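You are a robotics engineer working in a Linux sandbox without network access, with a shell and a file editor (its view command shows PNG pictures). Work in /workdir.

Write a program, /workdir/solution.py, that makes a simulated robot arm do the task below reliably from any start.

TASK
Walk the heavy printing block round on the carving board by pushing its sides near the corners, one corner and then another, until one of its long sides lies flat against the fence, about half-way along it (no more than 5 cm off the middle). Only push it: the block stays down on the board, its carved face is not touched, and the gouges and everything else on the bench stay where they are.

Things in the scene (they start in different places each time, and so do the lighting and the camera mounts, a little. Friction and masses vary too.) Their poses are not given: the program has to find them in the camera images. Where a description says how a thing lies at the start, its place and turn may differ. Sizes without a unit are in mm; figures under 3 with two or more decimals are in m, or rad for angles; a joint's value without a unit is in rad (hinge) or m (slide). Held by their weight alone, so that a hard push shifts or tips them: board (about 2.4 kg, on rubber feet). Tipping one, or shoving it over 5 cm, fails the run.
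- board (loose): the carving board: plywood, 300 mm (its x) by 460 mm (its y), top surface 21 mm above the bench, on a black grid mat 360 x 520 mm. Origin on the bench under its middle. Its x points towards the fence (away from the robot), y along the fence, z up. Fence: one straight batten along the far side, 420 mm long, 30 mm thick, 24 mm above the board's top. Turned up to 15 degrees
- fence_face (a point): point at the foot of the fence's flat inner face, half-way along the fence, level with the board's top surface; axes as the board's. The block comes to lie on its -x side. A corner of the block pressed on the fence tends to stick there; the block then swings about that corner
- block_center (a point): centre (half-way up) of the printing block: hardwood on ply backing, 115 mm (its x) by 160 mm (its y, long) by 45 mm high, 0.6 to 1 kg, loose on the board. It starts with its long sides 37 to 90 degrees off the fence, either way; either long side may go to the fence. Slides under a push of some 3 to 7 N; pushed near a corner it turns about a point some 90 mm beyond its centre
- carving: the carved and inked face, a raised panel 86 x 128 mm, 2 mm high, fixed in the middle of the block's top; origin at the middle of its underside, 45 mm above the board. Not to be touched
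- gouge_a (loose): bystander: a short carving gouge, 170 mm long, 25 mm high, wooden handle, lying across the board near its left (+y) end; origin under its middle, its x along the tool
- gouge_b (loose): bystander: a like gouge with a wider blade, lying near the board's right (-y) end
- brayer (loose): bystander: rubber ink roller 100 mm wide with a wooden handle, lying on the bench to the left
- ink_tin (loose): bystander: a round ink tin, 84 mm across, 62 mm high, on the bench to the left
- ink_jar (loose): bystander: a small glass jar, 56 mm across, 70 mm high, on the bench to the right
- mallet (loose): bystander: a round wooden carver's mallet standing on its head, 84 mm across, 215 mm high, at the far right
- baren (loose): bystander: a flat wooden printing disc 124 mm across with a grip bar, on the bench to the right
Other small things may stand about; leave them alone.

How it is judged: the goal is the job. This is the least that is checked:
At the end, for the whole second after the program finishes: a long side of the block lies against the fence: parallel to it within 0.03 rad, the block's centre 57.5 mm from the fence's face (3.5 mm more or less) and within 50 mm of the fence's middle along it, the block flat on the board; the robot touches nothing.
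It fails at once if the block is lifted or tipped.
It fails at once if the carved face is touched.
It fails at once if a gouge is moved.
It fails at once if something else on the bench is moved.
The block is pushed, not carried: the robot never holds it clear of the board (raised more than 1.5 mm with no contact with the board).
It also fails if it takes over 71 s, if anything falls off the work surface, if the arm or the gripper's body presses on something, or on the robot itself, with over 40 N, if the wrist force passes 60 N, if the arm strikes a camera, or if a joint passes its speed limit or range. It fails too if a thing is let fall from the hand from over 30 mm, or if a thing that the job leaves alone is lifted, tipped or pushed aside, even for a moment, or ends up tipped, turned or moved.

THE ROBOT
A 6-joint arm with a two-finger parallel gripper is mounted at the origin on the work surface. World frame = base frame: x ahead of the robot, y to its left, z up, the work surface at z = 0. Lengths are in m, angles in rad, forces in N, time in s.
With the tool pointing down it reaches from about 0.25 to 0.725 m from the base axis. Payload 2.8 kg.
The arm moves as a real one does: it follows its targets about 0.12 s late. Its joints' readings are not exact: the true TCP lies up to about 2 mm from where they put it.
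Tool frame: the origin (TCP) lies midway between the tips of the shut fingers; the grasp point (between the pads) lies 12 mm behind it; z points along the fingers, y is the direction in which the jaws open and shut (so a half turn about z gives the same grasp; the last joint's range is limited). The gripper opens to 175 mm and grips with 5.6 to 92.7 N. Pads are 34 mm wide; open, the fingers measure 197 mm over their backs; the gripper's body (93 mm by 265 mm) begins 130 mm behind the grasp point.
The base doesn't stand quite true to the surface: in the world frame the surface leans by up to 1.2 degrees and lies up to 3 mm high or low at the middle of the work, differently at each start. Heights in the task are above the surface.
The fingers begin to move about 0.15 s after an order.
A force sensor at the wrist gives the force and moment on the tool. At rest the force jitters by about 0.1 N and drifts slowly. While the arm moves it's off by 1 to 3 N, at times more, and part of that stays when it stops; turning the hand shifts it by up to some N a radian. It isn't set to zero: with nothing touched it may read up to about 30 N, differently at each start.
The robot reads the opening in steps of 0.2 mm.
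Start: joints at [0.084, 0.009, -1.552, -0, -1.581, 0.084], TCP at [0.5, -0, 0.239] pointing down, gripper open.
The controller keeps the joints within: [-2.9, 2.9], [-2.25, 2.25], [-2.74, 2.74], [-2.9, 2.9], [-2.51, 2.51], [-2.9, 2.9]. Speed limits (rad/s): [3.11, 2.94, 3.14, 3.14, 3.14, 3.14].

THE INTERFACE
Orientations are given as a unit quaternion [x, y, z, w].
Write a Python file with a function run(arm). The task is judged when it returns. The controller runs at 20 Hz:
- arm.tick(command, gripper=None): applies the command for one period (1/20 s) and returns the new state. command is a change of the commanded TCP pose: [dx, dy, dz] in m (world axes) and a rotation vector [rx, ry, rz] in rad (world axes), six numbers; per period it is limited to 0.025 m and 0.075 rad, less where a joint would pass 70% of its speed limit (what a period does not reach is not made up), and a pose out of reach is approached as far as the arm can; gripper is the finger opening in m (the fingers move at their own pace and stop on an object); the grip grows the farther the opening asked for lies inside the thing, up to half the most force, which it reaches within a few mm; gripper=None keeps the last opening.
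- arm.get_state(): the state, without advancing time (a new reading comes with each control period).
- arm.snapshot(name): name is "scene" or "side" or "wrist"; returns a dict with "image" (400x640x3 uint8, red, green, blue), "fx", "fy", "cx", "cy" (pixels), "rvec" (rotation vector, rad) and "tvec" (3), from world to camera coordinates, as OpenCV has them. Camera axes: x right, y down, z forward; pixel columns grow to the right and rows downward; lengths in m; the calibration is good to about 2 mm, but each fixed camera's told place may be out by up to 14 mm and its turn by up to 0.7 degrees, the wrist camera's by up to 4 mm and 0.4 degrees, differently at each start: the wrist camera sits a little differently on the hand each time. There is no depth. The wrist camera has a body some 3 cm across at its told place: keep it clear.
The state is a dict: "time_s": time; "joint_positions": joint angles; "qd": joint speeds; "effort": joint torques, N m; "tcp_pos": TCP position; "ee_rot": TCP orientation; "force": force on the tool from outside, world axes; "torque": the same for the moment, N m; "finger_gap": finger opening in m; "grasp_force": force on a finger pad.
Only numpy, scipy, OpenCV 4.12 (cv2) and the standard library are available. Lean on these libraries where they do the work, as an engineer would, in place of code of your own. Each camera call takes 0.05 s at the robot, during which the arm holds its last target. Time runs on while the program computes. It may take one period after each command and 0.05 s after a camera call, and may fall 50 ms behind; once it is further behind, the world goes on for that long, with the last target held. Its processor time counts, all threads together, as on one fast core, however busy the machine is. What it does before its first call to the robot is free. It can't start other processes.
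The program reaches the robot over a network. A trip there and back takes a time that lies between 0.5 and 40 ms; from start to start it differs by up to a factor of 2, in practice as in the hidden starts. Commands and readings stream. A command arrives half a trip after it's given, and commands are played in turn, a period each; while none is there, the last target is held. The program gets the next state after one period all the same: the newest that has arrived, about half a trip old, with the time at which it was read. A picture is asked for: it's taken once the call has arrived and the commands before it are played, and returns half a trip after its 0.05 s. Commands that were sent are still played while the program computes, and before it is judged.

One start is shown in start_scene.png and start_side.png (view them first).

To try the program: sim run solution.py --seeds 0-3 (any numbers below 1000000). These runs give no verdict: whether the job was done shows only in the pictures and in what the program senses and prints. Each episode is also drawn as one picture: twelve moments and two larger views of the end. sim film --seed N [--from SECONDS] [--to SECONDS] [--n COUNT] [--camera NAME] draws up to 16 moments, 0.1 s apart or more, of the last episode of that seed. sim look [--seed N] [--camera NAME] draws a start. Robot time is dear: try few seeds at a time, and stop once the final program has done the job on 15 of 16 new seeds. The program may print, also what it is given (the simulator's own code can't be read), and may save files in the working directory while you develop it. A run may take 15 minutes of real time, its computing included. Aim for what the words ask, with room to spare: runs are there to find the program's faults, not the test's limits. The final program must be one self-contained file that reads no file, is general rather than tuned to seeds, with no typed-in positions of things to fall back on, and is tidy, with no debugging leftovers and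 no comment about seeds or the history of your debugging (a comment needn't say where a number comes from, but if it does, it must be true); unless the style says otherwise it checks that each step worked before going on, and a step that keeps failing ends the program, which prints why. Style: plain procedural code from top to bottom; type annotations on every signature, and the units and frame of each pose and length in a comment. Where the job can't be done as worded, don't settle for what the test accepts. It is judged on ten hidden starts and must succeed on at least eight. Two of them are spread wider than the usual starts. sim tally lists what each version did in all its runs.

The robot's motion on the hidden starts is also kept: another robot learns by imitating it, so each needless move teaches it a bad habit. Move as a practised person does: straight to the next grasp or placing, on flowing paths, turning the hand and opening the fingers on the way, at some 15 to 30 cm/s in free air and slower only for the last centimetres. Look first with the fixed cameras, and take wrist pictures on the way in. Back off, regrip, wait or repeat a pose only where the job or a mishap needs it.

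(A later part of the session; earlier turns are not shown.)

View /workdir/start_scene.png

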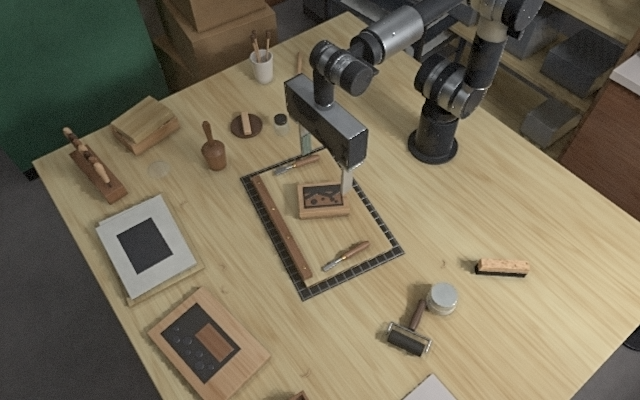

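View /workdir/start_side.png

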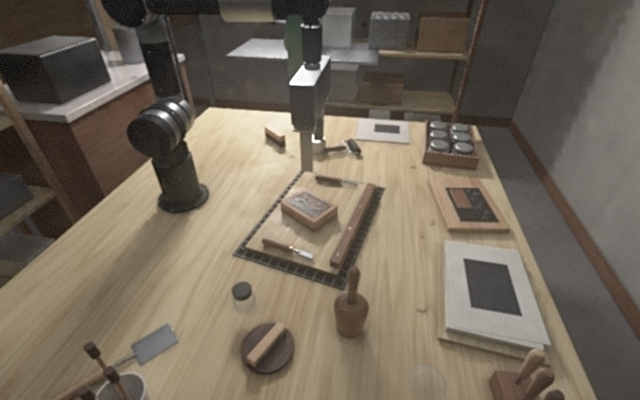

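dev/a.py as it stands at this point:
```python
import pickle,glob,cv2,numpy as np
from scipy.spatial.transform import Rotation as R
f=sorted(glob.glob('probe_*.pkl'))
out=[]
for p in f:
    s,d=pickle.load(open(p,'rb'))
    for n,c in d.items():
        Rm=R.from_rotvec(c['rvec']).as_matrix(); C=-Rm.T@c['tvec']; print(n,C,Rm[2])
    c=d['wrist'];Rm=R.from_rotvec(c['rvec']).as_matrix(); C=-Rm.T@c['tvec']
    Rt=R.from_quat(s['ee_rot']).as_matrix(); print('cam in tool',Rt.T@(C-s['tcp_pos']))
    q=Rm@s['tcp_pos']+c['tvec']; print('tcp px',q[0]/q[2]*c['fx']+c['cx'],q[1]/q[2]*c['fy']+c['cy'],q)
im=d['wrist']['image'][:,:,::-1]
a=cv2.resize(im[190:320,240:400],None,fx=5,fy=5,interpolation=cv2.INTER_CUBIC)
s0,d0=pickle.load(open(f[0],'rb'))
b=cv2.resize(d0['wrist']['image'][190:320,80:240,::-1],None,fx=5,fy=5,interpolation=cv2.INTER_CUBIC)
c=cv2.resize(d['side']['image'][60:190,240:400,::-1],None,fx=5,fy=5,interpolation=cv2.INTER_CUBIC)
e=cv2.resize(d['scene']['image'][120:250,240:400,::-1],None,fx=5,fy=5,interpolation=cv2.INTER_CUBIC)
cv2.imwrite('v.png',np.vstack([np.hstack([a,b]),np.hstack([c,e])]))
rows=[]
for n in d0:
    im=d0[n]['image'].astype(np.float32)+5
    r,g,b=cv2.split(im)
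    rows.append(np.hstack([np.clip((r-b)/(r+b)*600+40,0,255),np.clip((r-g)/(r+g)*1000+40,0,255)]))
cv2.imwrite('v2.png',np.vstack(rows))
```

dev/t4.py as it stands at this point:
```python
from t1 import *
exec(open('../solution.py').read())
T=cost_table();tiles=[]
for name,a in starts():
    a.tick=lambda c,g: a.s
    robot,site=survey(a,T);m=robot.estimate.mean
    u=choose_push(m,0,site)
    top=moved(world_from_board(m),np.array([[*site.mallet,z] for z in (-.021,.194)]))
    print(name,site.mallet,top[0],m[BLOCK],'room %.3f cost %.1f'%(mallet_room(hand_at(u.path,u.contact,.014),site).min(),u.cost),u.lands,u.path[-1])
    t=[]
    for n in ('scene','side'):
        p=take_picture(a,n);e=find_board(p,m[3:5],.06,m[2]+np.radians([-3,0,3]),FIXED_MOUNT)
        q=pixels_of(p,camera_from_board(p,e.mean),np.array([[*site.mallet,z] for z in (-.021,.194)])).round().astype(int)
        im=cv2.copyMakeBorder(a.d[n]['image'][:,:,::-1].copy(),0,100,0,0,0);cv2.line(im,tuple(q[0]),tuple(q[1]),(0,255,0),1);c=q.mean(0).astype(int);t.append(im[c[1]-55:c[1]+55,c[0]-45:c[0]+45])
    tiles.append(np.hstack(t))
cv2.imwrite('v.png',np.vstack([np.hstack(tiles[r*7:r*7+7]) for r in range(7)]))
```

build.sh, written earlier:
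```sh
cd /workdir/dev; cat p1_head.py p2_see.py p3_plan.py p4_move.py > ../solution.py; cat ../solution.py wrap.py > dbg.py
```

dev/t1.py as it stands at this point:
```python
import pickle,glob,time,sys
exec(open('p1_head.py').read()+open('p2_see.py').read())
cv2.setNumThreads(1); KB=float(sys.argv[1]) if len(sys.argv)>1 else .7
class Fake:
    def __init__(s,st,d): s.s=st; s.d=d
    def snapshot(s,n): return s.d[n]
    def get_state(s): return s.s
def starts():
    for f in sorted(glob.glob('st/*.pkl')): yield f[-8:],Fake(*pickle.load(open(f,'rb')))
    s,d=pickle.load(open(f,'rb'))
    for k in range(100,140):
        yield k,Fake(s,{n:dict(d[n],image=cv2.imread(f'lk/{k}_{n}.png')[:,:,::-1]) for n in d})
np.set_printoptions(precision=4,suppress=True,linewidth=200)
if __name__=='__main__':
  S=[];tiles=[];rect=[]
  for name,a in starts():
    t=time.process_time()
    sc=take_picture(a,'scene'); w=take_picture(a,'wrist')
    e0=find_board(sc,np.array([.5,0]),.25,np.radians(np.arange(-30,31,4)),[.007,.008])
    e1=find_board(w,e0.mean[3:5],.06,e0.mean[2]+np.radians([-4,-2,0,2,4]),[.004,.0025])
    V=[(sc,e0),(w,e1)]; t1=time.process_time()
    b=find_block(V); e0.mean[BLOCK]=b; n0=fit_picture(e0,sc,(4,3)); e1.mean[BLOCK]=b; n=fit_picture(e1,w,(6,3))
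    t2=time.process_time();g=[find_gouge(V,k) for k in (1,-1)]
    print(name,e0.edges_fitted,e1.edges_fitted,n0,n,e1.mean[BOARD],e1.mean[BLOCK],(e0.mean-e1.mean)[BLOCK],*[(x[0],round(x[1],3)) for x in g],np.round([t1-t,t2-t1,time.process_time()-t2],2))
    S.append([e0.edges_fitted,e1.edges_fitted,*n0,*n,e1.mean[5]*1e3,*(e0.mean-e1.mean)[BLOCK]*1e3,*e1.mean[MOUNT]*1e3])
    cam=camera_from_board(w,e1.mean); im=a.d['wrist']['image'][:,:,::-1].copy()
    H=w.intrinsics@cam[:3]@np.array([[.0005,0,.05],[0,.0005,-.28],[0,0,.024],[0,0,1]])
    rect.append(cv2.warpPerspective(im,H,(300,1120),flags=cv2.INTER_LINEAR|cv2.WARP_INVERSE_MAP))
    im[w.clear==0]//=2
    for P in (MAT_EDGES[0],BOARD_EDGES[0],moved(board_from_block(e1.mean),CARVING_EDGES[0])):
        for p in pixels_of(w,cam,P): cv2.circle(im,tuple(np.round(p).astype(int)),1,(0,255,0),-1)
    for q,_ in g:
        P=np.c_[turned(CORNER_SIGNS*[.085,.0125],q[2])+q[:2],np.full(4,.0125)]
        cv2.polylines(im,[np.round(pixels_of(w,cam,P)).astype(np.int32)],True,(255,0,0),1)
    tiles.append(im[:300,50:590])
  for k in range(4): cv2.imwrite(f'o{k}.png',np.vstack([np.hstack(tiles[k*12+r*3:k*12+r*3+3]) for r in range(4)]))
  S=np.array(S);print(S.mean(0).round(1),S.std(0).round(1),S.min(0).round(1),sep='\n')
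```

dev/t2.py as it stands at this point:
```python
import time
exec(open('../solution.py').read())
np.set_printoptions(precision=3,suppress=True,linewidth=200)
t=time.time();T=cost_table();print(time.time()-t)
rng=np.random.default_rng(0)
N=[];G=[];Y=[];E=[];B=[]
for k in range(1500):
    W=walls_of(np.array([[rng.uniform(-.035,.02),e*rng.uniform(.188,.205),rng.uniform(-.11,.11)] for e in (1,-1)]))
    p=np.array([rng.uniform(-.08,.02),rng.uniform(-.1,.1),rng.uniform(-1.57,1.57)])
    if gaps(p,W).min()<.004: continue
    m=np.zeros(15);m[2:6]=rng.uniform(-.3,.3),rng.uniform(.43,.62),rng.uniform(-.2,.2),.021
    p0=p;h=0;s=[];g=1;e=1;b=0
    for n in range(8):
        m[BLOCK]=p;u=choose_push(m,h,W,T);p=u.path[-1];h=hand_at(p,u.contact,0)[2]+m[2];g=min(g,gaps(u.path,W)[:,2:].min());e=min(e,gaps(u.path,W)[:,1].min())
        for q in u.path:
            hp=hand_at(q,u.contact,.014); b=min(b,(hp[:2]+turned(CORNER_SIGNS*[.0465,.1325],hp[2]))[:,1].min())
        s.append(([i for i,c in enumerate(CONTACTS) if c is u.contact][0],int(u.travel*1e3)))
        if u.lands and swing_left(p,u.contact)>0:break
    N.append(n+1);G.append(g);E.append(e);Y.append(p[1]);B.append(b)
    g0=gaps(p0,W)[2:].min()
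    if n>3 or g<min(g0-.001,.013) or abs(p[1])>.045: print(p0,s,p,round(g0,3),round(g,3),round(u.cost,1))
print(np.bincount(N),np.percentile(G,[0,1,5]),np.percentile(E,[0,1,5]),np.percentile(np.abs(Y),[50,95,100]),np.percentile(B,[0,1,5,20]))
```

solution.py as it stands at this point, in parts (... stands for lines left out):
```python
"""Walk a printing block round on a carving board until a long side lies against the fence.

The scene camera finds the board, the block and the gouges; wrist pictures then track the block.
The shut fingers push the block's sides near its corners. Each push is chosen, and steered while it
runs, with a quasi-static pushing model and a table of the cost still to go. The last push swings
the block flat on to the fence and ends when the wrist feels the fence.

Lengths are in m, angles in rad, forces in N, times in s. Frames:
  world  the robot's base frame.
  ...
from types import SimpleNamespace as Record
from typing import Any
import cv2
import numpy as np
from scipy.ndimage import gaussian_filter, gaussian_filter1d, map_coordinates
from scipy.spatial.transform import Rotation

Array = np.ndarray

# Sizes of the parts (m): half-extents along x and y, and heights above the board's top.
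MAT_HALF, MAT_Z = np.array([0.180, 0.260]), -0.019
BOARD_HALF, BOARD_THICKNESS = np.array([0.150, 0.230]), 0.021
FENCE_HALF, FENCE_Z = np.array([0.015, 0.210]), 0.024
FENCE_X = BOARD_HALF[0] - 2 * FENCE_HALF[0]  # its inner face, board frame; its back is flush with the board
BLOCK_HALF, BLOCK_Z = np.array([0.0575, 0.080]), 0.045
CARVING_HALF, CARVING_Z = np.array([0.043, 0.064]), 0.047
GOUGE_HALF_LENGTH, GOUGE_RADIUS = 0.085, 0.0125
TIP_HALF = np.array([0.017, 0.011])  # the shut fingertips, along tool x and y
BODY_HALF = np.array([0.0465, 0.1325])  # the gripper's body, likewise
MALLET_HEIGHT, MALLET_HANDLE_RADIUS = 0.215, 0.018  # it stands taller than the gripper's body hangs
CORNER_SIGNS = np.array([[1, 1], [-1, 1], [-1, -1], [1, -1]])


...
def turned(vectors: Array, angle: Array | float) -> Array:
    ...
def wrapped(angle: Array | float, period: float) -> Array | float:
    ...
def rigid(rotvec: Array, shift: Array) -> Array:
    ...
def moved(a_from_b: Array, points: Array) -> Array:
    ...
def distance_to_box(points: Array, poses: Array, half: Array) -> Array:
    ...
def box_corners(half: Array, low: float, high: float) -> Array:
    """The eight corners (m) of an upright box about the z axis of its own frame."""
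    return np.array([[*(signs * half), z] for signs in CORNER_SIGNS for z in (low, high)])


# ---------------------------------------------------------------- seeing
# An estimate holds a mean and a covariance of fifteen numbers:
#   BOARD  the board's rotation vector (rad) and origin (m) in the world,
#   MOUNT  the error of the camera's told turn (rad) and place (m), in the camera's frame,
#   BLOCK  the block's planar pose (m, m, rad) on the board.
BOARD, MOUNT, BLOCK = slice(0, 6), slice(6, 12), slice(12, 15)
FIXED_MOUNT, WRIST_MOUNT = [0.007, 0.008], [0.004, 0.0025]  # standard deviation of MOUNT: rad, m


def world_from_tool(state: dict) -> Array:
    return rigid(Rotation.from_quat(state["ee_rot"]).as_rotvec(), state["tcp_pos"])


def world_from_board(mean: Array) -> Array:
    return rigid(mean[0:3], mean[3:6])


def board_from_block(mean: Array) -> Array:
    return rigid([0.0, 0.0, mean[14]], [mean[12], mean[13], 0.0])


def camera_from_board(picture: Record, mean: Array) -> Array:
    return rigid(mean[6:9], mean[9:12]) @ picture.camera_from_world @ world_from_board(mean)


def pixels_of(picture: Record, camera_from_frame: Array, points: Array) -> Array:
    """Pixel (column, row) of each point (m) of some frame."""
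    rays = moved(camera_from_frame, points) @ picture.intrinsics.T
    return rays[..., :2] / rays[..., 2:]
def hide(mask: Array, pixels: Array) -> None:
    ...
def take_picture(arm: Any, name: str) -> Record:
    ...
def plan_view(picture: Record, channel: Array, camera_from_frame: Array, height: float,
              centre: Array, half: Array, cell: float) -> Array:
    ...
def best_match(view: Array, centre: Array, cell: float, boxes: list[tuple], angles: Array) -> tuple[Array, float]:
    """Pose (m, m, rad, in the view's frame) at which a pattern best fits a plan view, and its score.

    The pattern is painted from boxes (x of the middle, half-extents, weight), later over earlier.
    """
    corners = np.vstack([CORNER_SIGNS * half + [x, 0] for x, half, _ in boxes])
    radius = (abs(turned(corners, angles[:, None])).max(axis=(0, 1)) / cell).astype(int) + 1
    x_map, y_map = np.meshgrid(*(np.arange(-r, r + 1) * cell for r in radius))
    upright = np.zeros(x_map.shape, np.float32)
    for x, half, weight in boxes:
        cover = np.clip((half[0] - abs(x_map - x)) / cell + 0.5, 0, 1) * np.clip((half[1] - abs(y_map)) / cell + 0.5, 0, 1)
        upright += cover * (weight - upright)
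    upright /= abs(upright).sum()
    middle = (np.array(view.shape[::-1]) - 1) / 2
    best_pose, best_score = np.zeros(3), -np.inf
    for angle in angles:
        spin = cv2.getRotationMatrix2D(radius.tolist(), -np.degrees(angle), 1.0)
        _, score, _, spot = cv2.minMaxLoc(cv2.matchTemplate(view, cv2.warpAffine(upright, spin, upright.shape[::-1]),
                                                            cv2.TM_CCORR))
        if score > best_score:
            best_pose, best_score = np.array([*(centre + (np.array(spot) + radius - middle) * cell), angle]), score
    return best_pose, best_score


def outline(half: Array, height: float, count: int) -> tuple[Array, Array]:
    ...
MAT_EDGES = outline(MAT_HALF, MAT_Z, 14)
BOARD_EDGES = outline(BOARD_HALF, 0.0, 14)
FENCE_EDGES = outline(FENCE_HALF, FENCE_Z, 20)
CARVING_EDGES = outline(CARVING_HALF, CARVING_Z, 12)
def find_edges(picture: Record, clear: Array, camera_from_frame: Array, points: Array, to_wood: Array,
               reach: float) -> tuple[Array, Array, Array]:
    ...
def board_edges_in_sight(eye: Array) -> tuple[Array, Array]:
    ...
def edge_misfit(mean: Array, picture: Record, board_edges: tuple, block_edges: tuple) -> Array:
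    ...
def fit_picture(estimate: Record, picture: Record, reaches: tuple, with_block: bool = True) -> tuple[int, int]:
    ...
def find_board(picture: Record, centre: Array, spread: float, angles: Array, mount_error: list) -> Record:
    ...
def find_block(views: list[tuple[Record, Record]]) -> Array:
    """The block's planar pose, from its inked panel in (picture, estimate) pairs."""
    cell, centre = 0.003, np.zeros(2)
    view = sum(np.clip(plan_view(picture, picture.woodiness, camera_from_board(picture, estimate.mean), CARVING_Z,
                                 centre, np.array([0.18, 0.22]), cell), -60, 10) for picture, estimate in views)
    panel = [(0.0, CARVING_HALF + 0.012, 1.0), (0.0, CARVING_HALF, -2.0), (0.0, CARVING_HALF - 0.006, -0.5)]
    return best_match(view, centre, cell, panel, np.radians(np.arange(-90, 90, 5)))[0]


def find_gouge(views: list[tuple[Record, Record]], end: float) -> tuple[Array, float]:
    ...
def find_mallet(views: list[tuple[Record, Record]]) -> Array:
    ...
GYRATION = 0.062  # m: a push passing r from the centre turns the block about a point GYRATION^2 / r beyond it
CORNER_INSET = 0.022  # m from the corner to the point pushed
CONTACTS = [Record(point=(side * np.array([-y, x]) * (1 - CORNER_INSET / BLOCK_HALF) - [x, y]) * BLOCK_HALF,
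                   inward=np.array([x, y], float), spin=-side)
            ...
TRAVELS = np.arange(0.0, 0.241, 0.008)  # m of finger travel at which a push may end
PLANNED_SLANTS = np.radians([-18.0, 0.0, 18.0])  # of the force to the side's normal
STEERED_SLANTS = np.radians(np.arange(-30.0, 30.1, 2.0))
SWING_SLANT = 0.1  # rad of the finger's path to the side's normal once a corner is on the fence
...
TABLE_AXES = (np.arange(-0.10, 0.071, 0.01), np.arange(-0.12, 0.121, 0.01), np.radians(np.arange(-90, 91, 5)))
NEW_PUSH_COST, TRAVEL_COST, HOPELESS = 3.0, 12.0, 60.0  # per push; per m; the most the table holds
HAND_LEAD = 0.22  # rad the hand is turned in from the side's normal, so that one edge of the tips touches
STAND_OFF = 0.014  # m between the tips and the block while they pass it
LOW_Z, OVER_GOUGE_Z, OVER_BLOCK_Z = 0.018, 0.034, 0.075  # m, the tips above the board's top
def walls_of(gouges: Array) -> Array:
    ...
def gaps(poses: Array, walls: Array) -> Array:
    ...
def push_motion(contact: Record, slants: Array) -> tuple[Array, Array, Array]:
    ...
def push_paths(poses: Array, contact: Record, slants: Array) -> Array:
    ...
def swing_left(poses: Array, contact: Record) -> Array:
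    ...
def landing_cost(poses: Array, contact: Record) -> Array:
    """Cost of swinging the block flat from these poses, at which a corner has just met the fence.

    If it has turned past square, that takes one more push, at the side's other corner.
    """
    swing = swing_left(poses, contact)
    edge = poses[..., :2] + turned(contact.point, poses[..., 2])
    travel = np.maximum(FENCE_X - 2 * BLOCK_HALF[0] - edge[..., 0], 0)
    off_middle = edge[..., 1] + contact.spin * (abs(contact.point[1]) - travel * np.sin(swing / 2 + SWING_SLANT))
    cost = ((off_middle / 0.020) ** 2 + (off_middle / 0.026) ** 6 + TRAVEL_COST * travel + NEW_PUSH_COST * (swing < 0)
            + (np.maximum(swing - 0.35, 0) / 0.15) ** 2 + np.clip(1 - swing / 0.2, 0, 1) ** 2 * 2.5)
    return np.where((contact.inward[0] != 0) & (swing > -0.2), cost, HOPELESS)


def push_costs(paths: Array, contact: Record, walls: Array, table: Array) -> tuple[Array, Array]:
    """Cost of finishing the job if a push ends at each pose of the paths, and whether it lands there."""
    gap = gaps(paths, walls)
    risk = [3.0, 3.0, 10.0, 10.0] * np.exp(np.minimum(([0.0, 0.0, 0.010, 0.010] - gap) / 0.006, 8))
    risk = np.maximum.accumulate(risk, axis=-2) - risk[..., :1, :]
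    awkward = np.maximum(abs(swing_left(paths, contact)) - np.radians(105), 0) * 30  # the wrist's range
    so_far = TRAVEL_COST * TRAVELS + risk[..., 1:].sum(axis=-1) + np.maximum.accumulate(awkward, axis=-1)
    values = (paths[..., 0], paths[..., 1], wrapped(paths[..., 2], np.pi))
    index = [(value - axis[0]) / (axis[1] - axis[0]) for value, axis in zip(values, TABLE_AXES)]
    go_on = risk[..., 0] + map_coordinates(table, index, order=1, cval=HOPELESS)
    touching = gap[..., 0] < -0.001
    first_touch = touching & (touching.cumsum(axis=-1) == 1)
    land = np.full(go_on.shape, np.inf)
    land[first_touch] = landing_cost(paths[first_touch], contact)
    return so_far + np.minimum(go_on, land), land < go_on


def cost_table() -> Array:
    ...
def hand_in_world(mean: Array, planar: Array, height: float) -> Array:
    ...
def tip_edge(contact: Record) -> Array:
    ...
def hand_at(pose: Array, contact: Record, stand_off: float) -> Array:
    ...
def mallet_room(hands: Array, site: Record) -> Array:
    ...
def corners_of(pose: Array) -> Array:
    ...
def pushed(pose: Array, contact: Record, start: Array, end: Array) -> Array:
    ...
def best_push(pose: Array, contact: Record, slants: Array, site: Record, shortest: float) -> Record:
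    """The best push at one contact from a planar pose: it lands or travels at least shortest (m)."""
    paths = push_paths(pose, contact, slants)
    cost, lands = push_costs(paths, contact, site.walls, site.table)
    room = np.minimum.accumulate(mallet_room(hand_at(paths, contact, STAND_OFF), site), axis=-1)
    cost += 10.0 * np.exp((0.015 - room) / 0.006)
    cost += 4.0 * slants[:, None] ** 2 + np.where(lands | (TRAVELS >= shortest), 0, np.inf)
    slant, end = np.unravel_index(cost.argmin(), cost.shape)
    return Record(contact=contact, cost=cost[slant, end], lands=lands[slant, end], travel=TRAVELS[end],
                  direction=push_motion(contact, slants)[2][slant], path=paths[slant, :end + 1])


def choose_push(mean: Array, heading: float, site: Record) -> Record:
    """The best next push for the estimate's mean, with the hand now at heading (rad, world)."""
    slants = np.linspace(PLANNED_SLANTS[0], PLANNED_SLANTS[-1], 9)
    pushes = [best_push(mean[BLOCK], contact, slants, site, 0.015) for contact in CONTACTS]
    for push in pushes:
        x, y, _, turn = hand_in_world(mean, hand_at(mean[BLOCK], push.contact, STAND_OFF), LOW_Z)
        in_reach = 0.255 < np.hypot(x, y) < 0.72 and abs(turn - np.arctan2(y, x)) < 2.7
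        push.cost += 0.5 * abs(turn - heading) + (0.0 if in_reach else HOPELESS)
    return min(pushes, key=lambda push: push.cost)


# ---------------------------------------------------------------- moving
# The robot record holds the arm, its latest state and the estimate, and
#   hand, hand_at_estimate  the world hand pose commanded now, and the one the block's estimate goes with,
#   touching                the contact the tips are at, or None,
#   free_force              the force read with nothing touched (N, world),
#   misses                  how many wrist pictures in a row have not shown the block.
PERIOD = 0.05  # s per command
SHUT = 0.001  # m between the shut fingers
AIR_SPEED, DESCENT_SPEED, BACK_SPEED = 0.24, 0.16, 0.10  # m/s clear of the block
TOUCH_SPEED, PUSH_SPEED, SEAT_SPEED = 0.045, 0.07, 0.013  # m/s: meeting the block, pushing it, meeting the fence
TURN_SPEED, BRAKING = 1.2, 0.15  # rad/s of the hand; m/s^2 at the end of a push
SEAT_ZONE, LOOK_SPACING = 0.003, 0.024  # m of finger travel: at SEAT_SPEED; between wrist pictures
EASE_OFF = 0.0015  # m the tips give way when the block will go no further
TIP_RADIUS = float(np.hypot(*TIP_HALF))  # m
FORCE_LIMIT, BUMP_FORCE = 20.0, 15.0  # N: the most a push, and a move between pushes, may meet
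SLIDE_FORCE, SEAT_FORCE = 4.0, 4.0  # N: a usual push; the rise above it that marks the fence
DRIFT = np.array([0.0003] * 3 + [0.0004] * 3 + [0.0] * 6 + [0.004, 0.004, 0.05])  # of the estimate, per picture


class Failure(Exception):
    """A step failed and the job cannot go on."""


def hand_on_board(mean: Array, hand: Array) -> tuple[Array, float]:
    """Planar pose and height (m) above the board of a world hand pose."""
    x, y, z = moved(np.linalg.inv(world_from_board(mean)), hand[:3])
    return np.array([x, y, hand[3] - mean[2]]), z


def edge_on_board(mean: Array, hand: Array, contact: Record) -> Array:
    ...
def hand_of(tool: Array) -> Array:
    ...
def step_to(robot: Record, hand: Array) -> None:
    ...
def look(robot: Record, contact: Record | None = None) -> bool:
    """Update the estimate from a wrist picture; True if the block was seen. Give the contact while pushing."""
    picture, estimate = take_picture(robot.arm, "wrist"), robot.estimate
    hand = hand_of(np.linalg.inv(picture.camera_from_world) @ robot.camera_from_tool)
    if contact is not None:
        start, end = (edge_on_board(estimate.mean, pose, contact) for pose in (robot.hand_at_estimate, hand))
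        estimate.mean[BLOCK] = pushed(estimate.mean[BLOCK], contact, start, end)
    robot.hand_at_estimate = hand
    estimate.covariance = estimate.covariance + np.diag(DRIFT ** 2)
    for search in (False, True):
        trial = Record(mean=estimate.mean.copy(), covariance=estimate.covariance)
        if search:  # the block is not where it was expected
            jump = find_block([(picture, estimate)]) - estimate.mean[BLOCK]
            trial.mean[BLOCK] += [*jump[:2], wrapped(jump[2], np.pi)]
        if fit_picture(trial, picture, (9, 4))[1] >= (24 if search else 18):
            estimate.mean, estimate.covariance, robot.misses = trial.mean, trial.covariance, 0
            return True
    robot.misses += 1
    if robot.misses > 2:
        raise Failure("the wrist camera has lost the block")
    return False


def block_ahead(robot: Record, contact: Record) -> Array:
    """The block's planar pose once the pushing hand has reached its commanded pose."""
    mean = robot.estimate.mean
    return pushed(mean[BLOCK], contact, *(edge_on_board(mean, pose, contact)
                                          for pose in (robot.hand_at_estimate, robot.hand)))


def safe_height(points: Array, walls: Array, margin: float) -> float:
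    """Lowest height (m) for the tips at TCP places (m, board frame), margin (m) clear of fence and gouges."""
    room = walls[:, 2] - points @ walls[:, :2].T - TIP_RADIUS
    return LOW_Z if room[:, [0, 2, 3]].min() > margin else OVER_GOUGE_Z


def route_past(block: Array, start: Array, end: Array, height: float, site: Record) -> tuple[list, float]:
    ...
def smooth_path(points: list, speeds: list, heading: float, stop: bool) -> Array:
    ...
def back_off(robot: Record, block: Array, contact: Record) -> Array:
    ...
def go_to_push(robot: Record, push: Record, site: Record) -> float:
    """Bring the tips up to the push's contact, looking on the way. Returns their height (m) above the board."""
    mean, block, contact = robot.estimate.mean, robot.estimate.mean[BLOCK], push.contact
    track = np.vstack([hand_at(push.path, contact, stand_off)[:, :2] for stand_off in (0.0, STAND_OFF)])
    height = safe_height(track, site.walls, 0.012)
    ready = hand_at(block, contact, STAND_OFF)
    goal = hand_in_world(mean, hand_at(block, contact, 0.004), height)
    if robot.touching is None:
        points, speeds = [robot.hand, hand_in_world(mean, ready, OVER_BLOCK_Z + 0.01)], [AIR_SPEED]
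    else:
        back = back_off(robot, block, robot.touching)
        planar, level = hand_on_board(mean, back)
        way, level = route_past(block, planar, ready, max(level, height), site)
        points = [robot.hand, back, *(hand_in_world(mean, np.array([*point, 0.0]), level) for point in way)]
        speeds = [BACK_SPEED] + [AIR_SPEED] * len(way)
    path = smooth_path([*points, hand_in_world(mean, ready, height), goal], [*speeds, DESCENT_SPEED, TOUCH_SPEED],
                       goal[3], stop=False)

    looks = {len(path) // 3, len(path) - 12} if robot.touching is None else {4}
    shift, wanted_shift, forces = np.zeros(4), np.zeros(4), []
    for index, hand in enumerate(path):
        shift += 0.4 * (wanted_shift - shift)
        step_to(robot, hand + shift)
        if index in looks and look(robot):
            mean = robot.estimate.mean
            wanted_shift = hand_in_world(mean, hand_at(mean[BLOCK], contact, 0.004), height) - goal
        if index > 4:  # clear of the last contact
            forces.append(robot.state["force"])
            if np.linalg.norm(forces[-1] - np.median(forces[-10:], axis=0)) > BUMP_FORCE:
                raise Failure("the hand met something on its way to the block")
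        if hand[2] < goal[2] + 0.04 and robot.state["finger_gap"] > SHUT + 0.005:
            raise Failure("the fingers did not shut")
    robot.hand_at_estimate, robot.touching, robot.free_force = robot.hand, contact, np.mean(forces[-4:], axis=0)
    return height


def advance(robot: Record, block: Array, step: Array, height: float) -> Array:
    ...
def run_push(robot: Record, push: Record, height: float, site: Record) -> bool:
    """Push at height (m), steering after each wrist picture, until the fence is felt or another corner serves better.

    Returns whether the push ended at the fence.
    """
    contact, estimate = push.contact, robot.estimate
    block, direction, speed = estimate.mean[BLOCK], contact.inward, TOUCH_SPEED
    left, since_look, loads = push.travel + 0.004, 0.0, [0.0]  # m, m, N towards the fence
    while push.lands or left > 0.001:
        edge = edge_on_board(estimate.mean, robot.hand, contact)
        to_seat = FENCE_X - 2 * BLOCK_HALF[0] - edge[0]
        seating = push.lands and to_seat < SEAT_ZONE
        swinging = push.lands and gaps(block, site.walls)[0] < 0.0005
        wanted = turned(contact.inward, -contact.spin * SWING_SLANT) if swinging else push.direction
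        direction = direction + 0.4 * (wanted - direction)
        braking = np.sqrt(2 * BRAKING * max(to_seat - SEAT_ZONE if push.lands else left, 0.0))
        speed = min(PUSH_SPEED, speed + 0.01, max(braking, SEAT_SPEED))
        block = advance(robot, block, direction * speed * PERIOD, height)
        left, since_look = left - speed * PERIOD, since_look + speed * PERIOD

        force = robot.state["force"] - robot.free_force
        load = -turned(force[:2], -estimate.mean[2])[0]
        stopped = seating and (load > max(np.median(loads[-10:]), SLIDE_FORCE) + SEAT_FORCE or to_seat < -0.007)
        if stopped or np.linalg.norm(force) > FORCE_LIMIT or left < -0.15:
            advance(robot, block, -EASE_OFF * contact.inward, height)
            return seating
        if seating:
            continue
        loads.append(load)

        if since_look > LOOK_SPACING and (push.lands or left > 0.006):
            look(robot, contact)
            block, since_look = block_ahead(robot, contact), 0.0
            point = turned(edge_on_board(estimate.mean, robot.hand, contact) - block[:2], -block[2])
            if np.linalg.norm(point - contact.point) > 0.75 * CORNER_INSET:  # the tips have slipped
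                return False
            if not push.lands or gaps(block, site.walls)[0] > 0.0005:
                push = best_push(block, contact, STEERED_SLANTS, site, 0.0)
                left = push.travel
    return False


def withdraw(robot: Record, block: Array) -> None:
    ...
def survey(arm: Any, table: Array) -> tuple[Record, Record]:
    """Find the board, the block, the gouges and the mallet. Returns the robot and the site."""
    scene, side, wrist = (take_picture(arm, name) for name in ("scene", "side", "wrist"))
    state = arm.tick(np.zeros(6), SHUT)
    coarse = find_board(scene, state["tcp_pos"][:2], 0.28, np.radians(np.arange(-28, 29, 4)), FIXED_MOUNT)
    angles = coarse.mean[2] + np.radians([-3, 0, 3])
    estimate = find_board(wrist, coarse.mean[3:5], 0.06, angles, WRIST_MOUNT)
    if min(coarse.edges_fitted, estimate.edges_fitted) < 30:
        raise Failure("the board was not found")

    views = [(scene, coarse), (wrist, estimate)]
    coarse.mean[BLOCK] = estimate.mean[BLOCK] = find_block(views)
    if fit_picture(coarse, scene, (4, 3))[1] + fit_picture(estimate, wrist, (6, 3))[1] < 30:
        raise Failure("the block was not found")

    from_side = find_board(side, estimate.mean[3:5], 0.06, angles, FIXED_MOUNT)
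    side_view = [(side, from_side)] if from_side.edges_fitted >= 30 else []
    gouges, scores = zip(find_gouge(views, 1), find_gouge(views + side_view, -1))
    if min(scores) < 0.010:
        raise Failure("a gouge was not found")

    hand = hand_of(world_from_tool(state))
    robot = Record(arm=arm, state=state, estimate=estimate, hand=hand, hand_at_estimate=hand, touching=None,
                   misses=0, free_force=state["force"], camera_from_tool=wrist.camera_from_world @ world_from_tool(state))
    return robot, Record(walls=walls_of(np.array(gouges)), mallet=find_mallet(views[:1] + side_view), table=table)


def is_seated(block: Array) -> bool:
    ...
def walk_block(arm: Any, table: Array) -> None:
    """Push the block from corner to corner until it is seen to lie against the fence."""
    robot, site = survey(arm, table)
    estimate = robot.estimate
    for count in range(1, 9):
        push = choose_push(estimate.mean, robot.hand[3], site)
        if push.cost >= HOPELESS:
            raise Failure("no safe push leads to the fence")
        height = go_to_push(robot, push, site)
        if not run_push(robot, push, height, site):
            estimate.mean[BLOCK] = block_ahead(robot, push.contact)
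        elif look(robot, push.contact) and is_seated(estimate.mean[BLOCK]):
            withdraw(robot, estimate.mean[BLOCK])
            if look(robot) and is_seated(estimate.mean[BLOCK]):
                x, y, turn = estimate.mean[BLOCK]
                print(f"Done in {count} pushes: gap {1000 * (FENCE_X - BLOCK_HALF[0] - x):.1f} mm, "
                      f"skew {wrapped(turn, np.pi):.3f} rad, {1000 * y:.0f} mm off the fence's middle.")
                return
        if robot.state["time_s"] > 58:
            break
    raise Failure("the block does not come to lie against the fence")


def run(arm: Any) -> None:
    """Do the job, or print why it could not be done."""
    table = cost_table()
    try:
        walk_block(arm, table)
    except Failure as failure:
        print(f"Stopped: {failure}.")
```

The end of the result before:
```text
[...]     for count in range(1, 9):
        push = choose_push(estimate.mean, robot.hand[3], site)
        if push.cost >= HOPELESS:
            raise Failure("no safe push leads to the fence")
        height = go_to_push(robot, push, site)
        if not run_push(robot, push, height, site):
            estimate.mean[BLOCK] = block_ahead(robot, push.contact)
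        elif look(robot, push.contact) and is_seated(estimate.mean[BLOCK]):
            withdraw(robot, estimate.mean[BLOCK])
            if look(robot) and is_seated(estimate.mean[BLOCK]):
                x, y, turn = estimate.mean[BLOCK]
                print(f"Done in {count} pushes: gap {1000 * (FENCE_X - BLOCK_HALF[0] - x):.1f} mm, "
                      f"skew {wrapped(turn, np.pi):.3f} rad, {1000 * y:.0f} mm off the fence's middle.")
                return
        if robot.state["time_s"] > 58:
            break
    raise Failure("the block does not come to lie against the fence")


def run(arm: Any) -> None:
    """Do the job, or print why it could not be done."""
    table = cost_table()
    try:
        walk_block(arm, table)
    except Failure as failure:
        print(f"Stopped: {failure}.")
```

```bash
cd /workdir; python3 - <<'E'
s=open('solution.py').read()
def r(a,b):
    global s
    assert a in s,a
    s=s.replace(a,b)
r("GOUGE_HALF_LENGTH, GOUGE_RADIUS = 0.085, 0.0125","GOUGE_RADIUS = 0.0125")
r("The scene camera finds the board, the block and the gouges; wrist pictures then track the block.","One picture from each camera finds the board, the block, the gouges and the tall mallet beside the\nboard; wrist pictures taken on the way then track the block.")
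r("""#   BOARD  the board's rotation vector (rad) and origin (m) in the world,
#   MOUNT  the error of the camera's told turn (rad) and place (m), in the camera's frame,
#   BLOCK  the block's planar pose (m, m, rad) on the board.
BOARD, MOUNT, BLOCK = slice(0, 6), slice(6, 12), slice(12, 15)
FIXED_MOUNT, WRIST_MOUNT = [0.007, 0.008], [0.004, 0.0025]  # standard deviation of MOUNT: rad, m""","""#   0-5    the board's rotation vector (rad) and origin (m) in the world,
#   6-11   the error of the camera's told turn (rad) and place (m), in the camera's frame,
#   12-14  the block's planar pose (m, m, rad) on the board.
BLOCK = slice(12, 15)
FIXED_MOUNT, WRIST_MOUNT = [0.007, 0.008], [0.004, 0.0025]  # standard deviation of a camera's error: rad, m""")
r("def world_from_tool(state: dict) -> Array:\n",'def world_from_tool(state: dict) -> Array:\n    """The tool\'s pose (m) in the world, from a state of the arm."""\n')
r("def world_from_board(mean: Array) -> Array:\n",'def world_from_board(mean: Array) -> Array:\n    """The board\'s estimated pose (m) in the world."""\n')
r("def board_from_block(mean: Array) -> Array:\n",'def board_from_block(mean: Array) -> Array:\n    """The block\'s estimated pose (m) in the board frame."""\n')
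r("def camera_from_board(picture: Record, mean: Array) -> Array:\n",'def camera_from_board(picture: Record, mean: Array) -> Array:\n    """The board\'s estimated pose (m) in the frame of the camera that took the picture."""\n')
r("""        cover = np.clip((half[0] - abs(x_map - x)) / cell + 0.5, 0, 1) * np.clip((half[1] - abs(y_map)) / cell + 0.5, 0, 1)
""","""        depth = np.array([half[0] - abs(x_map - x), half[1] - abs(y_map)])
        cover = np.clip(depth / cell + 0.5, 0, 1).prod(axis=0)
""")
r("np.array([0.18, 0.22])","np.array([0.19, 0.22])")
r("""    cost = ((off_middle / 0.020) ** 2 + (off_middle / 0.026) ** 6 + TRAVEL_COST * travel + NEW_PUSH_COST * (swing < 0)
            + (np.maximum(swing - 0.35, 0) / 0.15) ** 2 + np.clip(1 - swing / 0.2, 0, 1) ** 2 * 2.5)
""","""    misplaced = (off_middle / 0.020) ** 2 + (off_middle / 0.026) ** 6  # lengths in m along the fence
    steep = (np.maximum(swing - 0.35, 0) / 0.15) ** 2  # a long scrape along the fence
    grazing = 2.5 * np.clip(1 - swing / 0.2, 0, 1) ** 2  # the wrong corner may arrive first
    cost = TRAVEL_COST * travel + NEW_PUSH_COST * (swing < 0) + misplaced + steep + grazing
""")
r("    risk = [3.0, 3.0,","    # Nearing a wall costs e times more for each 6 mm; the gouges get a berth of 10 mm besides.\n    risk = [3.0, 3.0,")
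r("    cost += 10.0 * np.exp((0.015 - room) / 0.006)\n","    cost += 10.0 * np.exp((0.015 - room) / 0.006)  # the mallet gets a berth of 15 mm\n")
r("abs(turn - np.arctan2(y, x)) < 2.7\n","abs(turn - np.arctan2(y, x)) < 2.7  # m; rad of the last joint\n")
r('''class Failure(Exception):
    """A step failed and the job cannot go on."""


''','')
s=s.replace("raise Failure(","raise RuntimeError(").replace("except Failure as","except RuntimeError as")
r('''def safe_height(points: Array, walls: Array, margin: float) -> float:''','''def track_of(push: Record) -> Array:
    """TCP places (m, board frame) along a push, touching the block and standing off from it."""
    return np.vstack([hand_at(push.path, push.contact, stand_off)[:, :2] for stand_off in (0.0, STAND_OFF)])


def safe_height(points: Array, walls: Array, margin: float) -> float:''')
r("""    track = np.vstack([hand_at(push.path, contact, stand_off)[:, :2] for stand_off in (0.0, STAND_OFF)])
    height = safe_height(track, site.walls, 0.012)""","""    height = safe_height(track_of(push), site.walls, 0.012)""")
r("""                left = push.travel
""","""                left = push.travel
                if safe_height(track_of(push), site.walls, 0.004) > height:  # too low for the new course
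                    return False
""")
r("""                   misses=0, free_force=state["force"], camera_from_tool=wrist.camera_from_world @ world_from_tool(state))""","""                   misses=0, free_force=state["force"],
                   camera_from_tool=wrist.camera_from_world @ world_from_tool(state))""")
r("#   misses                  how many wrist pictures in a row have not shown the block.","#   misses                  how many wrist pictures in a row have not shown the block,\n#   camera_from_tool        the wrist camera's told place on the hand (m).")
r("""    for count in range(1, 9):
        push = choose_push(estimate.mean, robot.hand[3], site)
        if push.cost >= HOPELESS:
            raise RuntimeError("no safe push leads to the fence")
""","""    for count in range(1, MOST_PUSHES + 1):
        push = choose_push(estimate.mean, robot.hand[3], site)
        if push.cost >= HOPELESS or robot.state["time_s"] > LAST_START:
            break
""")
r("""        if robot.state["time_s"] > 58:
            break
    raise RuntimeError("the block does not come to lie against the fence")""","""    if robot.touching is not None:
        withdraw(robot, estimate.mean[BLOCK])
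    raise RuntimeError("no safe push left brings the block flat against the middle of the fence")""")
r("- the job\n","- the job\nMOST_PUSHES, LAST_START = 8, 56.0  # no push is begun after LAST_START (s)\n\n")
r('''print(f"Done in {count} pushes: gap''','''print(f"Seated after push {count}: gap''')
r("# Sizes of the parts (m): half","# Sizes of the parts (m): half")
r("DRIFT = np.array([0.0003] * 3 + [0.0004] * 3 + [0.0] * 6 + [0.004, 0.004, 0.05])  # of the estimate, per picture","# How far the estimate's numbers (rad and m) may stray from one wrist picture to the next.\nDRIFT = np.array([0.0003] * 3 + [0.0004] * 3 + [0.0] * 6 + [0.004, 0.004, 0.05])")
open('solution.py','w').write(s)
E
awk 'length>120{print FNR}' solution.py; python3 -m pyflakes solution.py 2>&1 | head; cd dev; mkdir -p old; mv p[1-4]_*.py build.sh old/; sed -i "s#exec(open('p1_head.py').read()+open('p2_see.py').read())#exec(open('../solution.py').read())#" t1.py; export OMP_NUM_THREADS=1; python3 t4.py | awk '{print}' | cut -c1-140 | sed -n '1,49p' | wc -l;  sed -i 's/choose_push(m,h,W,T)/choose_push(m,h,Record(walls=W,table=T,mallet=np.array([.12,-.34])))/' t2.py; python3 t2.py; cd ..; sim run solution.py --seeds 2000-2007 | grep -v -e drawn -e printed
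```

```text
49
17.518407344818115
[ 0.013 -0.077  0.719] [(0, 64), (0, 16), (7, 16), (0, 16), (0, 16), (7, 16), (0, 16), (6, 16)] [ 0.058 -0.086 -0.036] 0.011 0.011 19.4
[0.013 0.037 1.017] [(0, 40)] [0.026 0.052 0.725] 0.056 0.033 10.8
[ 0.014 -0.022 -1.053] [(1, 72)] [ 0.032 -0.047 -0.512] 0.073 0.039 7.6
[0.011 0.024 1.276] [(5, 168)] [ 0.028 -0.046  2.523] 0.076 0.03 10.5
[0.014 0.022 1.064] [(0, 64)] [0.029 0.045 0.583] 0.082 0.047 6.7
[  0 241 752  71   0   0   0   0   1] [0.004 0.005 0.01 ] [0.003 0.004 0.007] [0.013 0.034 0.086] [-0.307 -0.288 -0.272 -0.24 ]
seed 2000: ran (9.02 s, 0.2 s of it while the program computed)
  peaks (forces smoothed over 0.04 s; joint_speed as a share of its limit): {'wrist_N': 13.38, 'joint_speed': 0.45}
    Seated after push 2: gap -0.6 mm, skew -0.002 rad, -18 mm off the fence's middle.
seed 2001: ran (8.8 s, 0.21 s of it while the program computed)
  peaks (forces smoothed over 0.04 s; joint_speed as a share of its limit): {'wrist_N': 15.74, 'joint_speed': 0.47}
    Seated after push 2: gap -0.3 mm, skew -0.000 rad, -4 mm off the fence's middle.
seed 2002: ran (7.23 s, 0.21 s of it while the program computed)
  peaks (forces smoothed over 0.04 s; joint_speed as a share of its limit): {'wrist_N': 13.0, 'joint_speed': 0.41}
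    Seated after push 1: gap -0.8 mm, skew 0.000 rad, -19 mm off the fence's middle.
seed 2003: ran (10.47 s, 0.2 s of it while the program computed)
  peaks (forces smoothed over 0.04 s; joint_speed as a share of its limit): {'wrist_N': 10.21, 'joint_speed': 0.47}
    Seated after push 3: gap -0.5 mm, skew -0.001 rad, -4 mm off the fence's middle.
seed 2004: ran (8.5 s, 0.21 s of it while the program computed)
  peaks (forces smoothed over 0.04 s; joint_speed as a share of its limit): {'wrist_N': 13.36, 'joint_speed': 0.4}
    Seated after push 1: gap -0.6 mm, skew -0.001 rad, -14 mm off the fence's middle.
seed 2005: ran (8.7 s, 0.22 s of it while the program computed)
  peaks (forces smoothed over 0.04 s; joint_speed as a share of its limit): {'wrist_N': 12.76, 'joint_speed': 0.47}
    Seated after push 2: gap -0.4 mm, skew 0.001 rad, 10 mm off the fence's middle.
seed 2006: ran (7.67 s, 0.2 s of it while the program computed)
  peaks (forces smoothed over 0.04 s; joint_speed as a share of its limit): {'wrist_N': 14.12, 'joint_speed': 0.37}
    Seated after push 1: gap -0.2 mm, skew -0.000 rad, 24 mm off the fence's middle.
seed 2007: ran (10.34 s, 0.22 s of it while the program computed)
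  peaks (forces smoothed over 0.04 s; joint_speed as a share of its limit): {'wrist_N': 11.48, 'joint_speed': 0.48}
    Seated after push 2: gap -0.5 mm, skew -0.002 rad, -2 mm off the fence's middle.
8 run
```

```bash
cd /workdir; sim run solution.py --seeds 2008-2015 | grep -v -e drawn -e printed; sim tally; python3 -c "
import cv2,glob,numpy as np
ims=[cv2.resize(cv2.imread(sorted(glob.glob(f'pics/film_*_{s}.png'))[-1])[675:1020,:600],None,fx=.68,fy=.68,interpolation=cv2.INTER_AREA) for s in range(2000,2016)]
cv2.imwrite('dev/v.png',np.vstack([np.hstack(ims[r*4:r*4+4]) for r in range(4)]))"
```

View /workdir/dev/v.png

```text
seed 2008: ran (8.92 s, 0.18 s of it while the program computed)
  peaks (forces smoothed over 0.04 s; joint_speed as a share of its limit): {'wrist_N': 12.77, 'joint_speed': 0.49}
    Seated after push 1: gap -0.6 mm, skew -0.000 rad, 14 mm off the fence's middle.
seed 2009: ran (8.36 s, 0.19 s of it while the program computed)
  peaks (forces smoothed over 0.04 s; joint_speed as a share of its limit): {'wrist_N': 19.31, 'joint_speed': 0.49}
    Seated after push 1: gap -0.4 mm, skew 0.000 rad, 9 mm off the fence's middle.
seed 2010: ran (8.53 s, 0.2 s of it while the program computed)
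  peaks (forces smoothed over 0.04 s; joint_speed as a share of its limit): {'wrist_N': 15.74, 'joint_speed': 0.47}
    Seated after push 1: gap -0.2 mm, skew -0.000 rad, 11 mm off the fence's middle.
seed 2011: ran (9.87 s, 0.19 s of it while the program computed)
  peaks (forces smoothed over 0.04 s; joint_speed as a share of its limit): {'wrist_N': 12.93, 'joint_speed': 0.4}
    Seated after push 2: gap -0.8 mm, skew -0.000 rad, 6 mm off the fence's middle.
seed 2012: ran (9.17 s, 0.2 s of it while the program computed)
  peaks (forces smoothed over 0.04 s; joint_speed as a share of its limit): {'wrist_N': 13.88, 'joint_speed': 0.5}
    Seated after push 2: gap -0.6 mm, skew 0.001 rad, 8 mm off the fence's middle.
seed 2013: ran (9.07 s, 0.2 s of it while the program computed)
  peaks (forces smoothed over 0.04 s; joint_speed as a share of its limit): {'wrist_N': 14.91, 'joint_speed': 0.43}
    Seated after push 2: gap -0.3 mm, skew -0.000 rad, 0 mm off the fence's middle.
seed 2014: ran (9.18 s, 0.19 s of it while the program computed)
  peaks (forces smoothed over 0.04 s; joint_speed as a share of its limit): {'wrist_N': 13.41, 'joint_speed': 0.47}
    Seated after push 2: gap -0.6 mm, skew -0.000 rad, -24 mm off the fence's middle.
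seed 2015: ran (7.88 s, 0.21 s of it while the program computed)
  peaks (forces smoothed over 0.04 s; joint_speed as a share of its limit): {'wrist_N': 12.8, 'joint_speed': 0.46}
    Seated after push 2: gap -0.3 mm, skew -0.000 rad, 10 mm off the fence's middle.
8 run
version 1, probe.py: 1 runs, on seeds 0; peak wrist force 0 N, highest fall 0 mm, largest shift of a thing to be left alone 0 mm
version 2, dev/probe2.py: 9 runs, on seeds 10-17,24; peak wrist force 0 N, highest fall 0 mm, largest shift of a thing to be left alone 0 mm
version 3, dev/dbg.py: 1 runs, on seeds 3; peak wrist force 23 N, highest fall 0 mm, largest shift of a thing to be left alone 0 mm
version 4, dev/dbg.py: 4 runs, on seeds 0,4,10,12; peak wrist force 20 N, highest fall 0 mm, largest shift of a thing to be left alone 0 mm
version 5, dev/dbg.py: 4 runs, on seeds 4,10,12,15; peak wrist force 18 N, highest fall 0 mm, largest shift of a thing to be left alone 0 mm
version 6, dev/dbg.py: 6 runs, on seeds 11,13,102,108,113,130; peak wrist force 21 N, highest fall 0 mm, largest shift of a thing to be left alone 0 mm
version 7, solution.py as it stands: 16 runs, on seeds 2000-2015; peak wrist force 19 N, highest fall 0 mm, largest shift of a thing to be left alone 0 mm
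```

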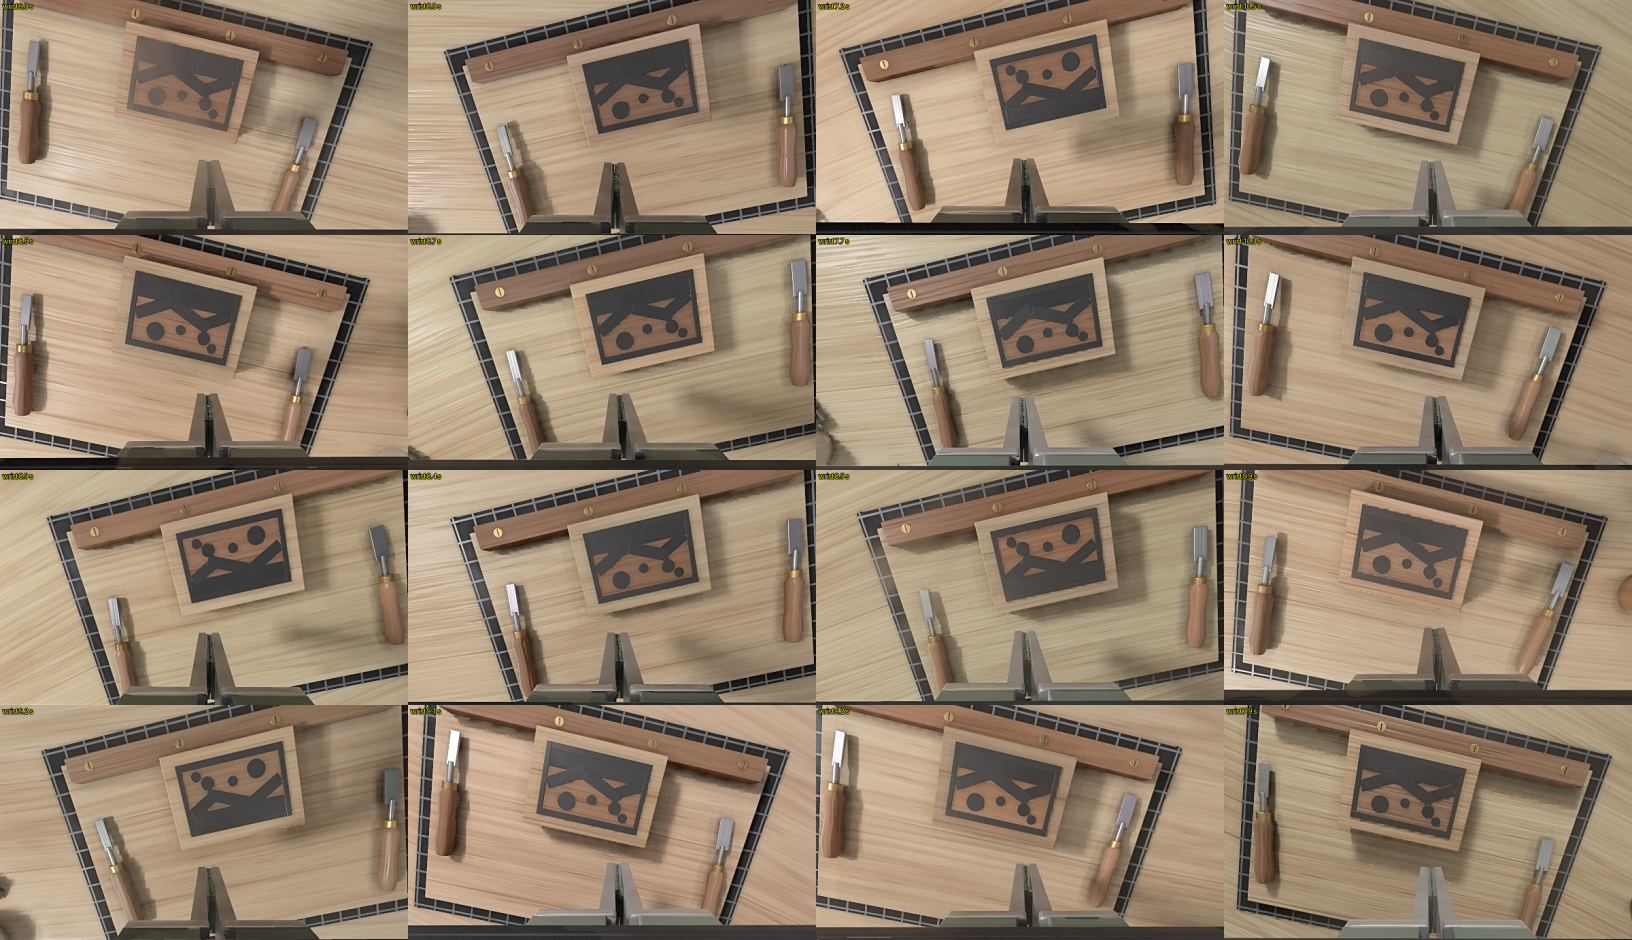

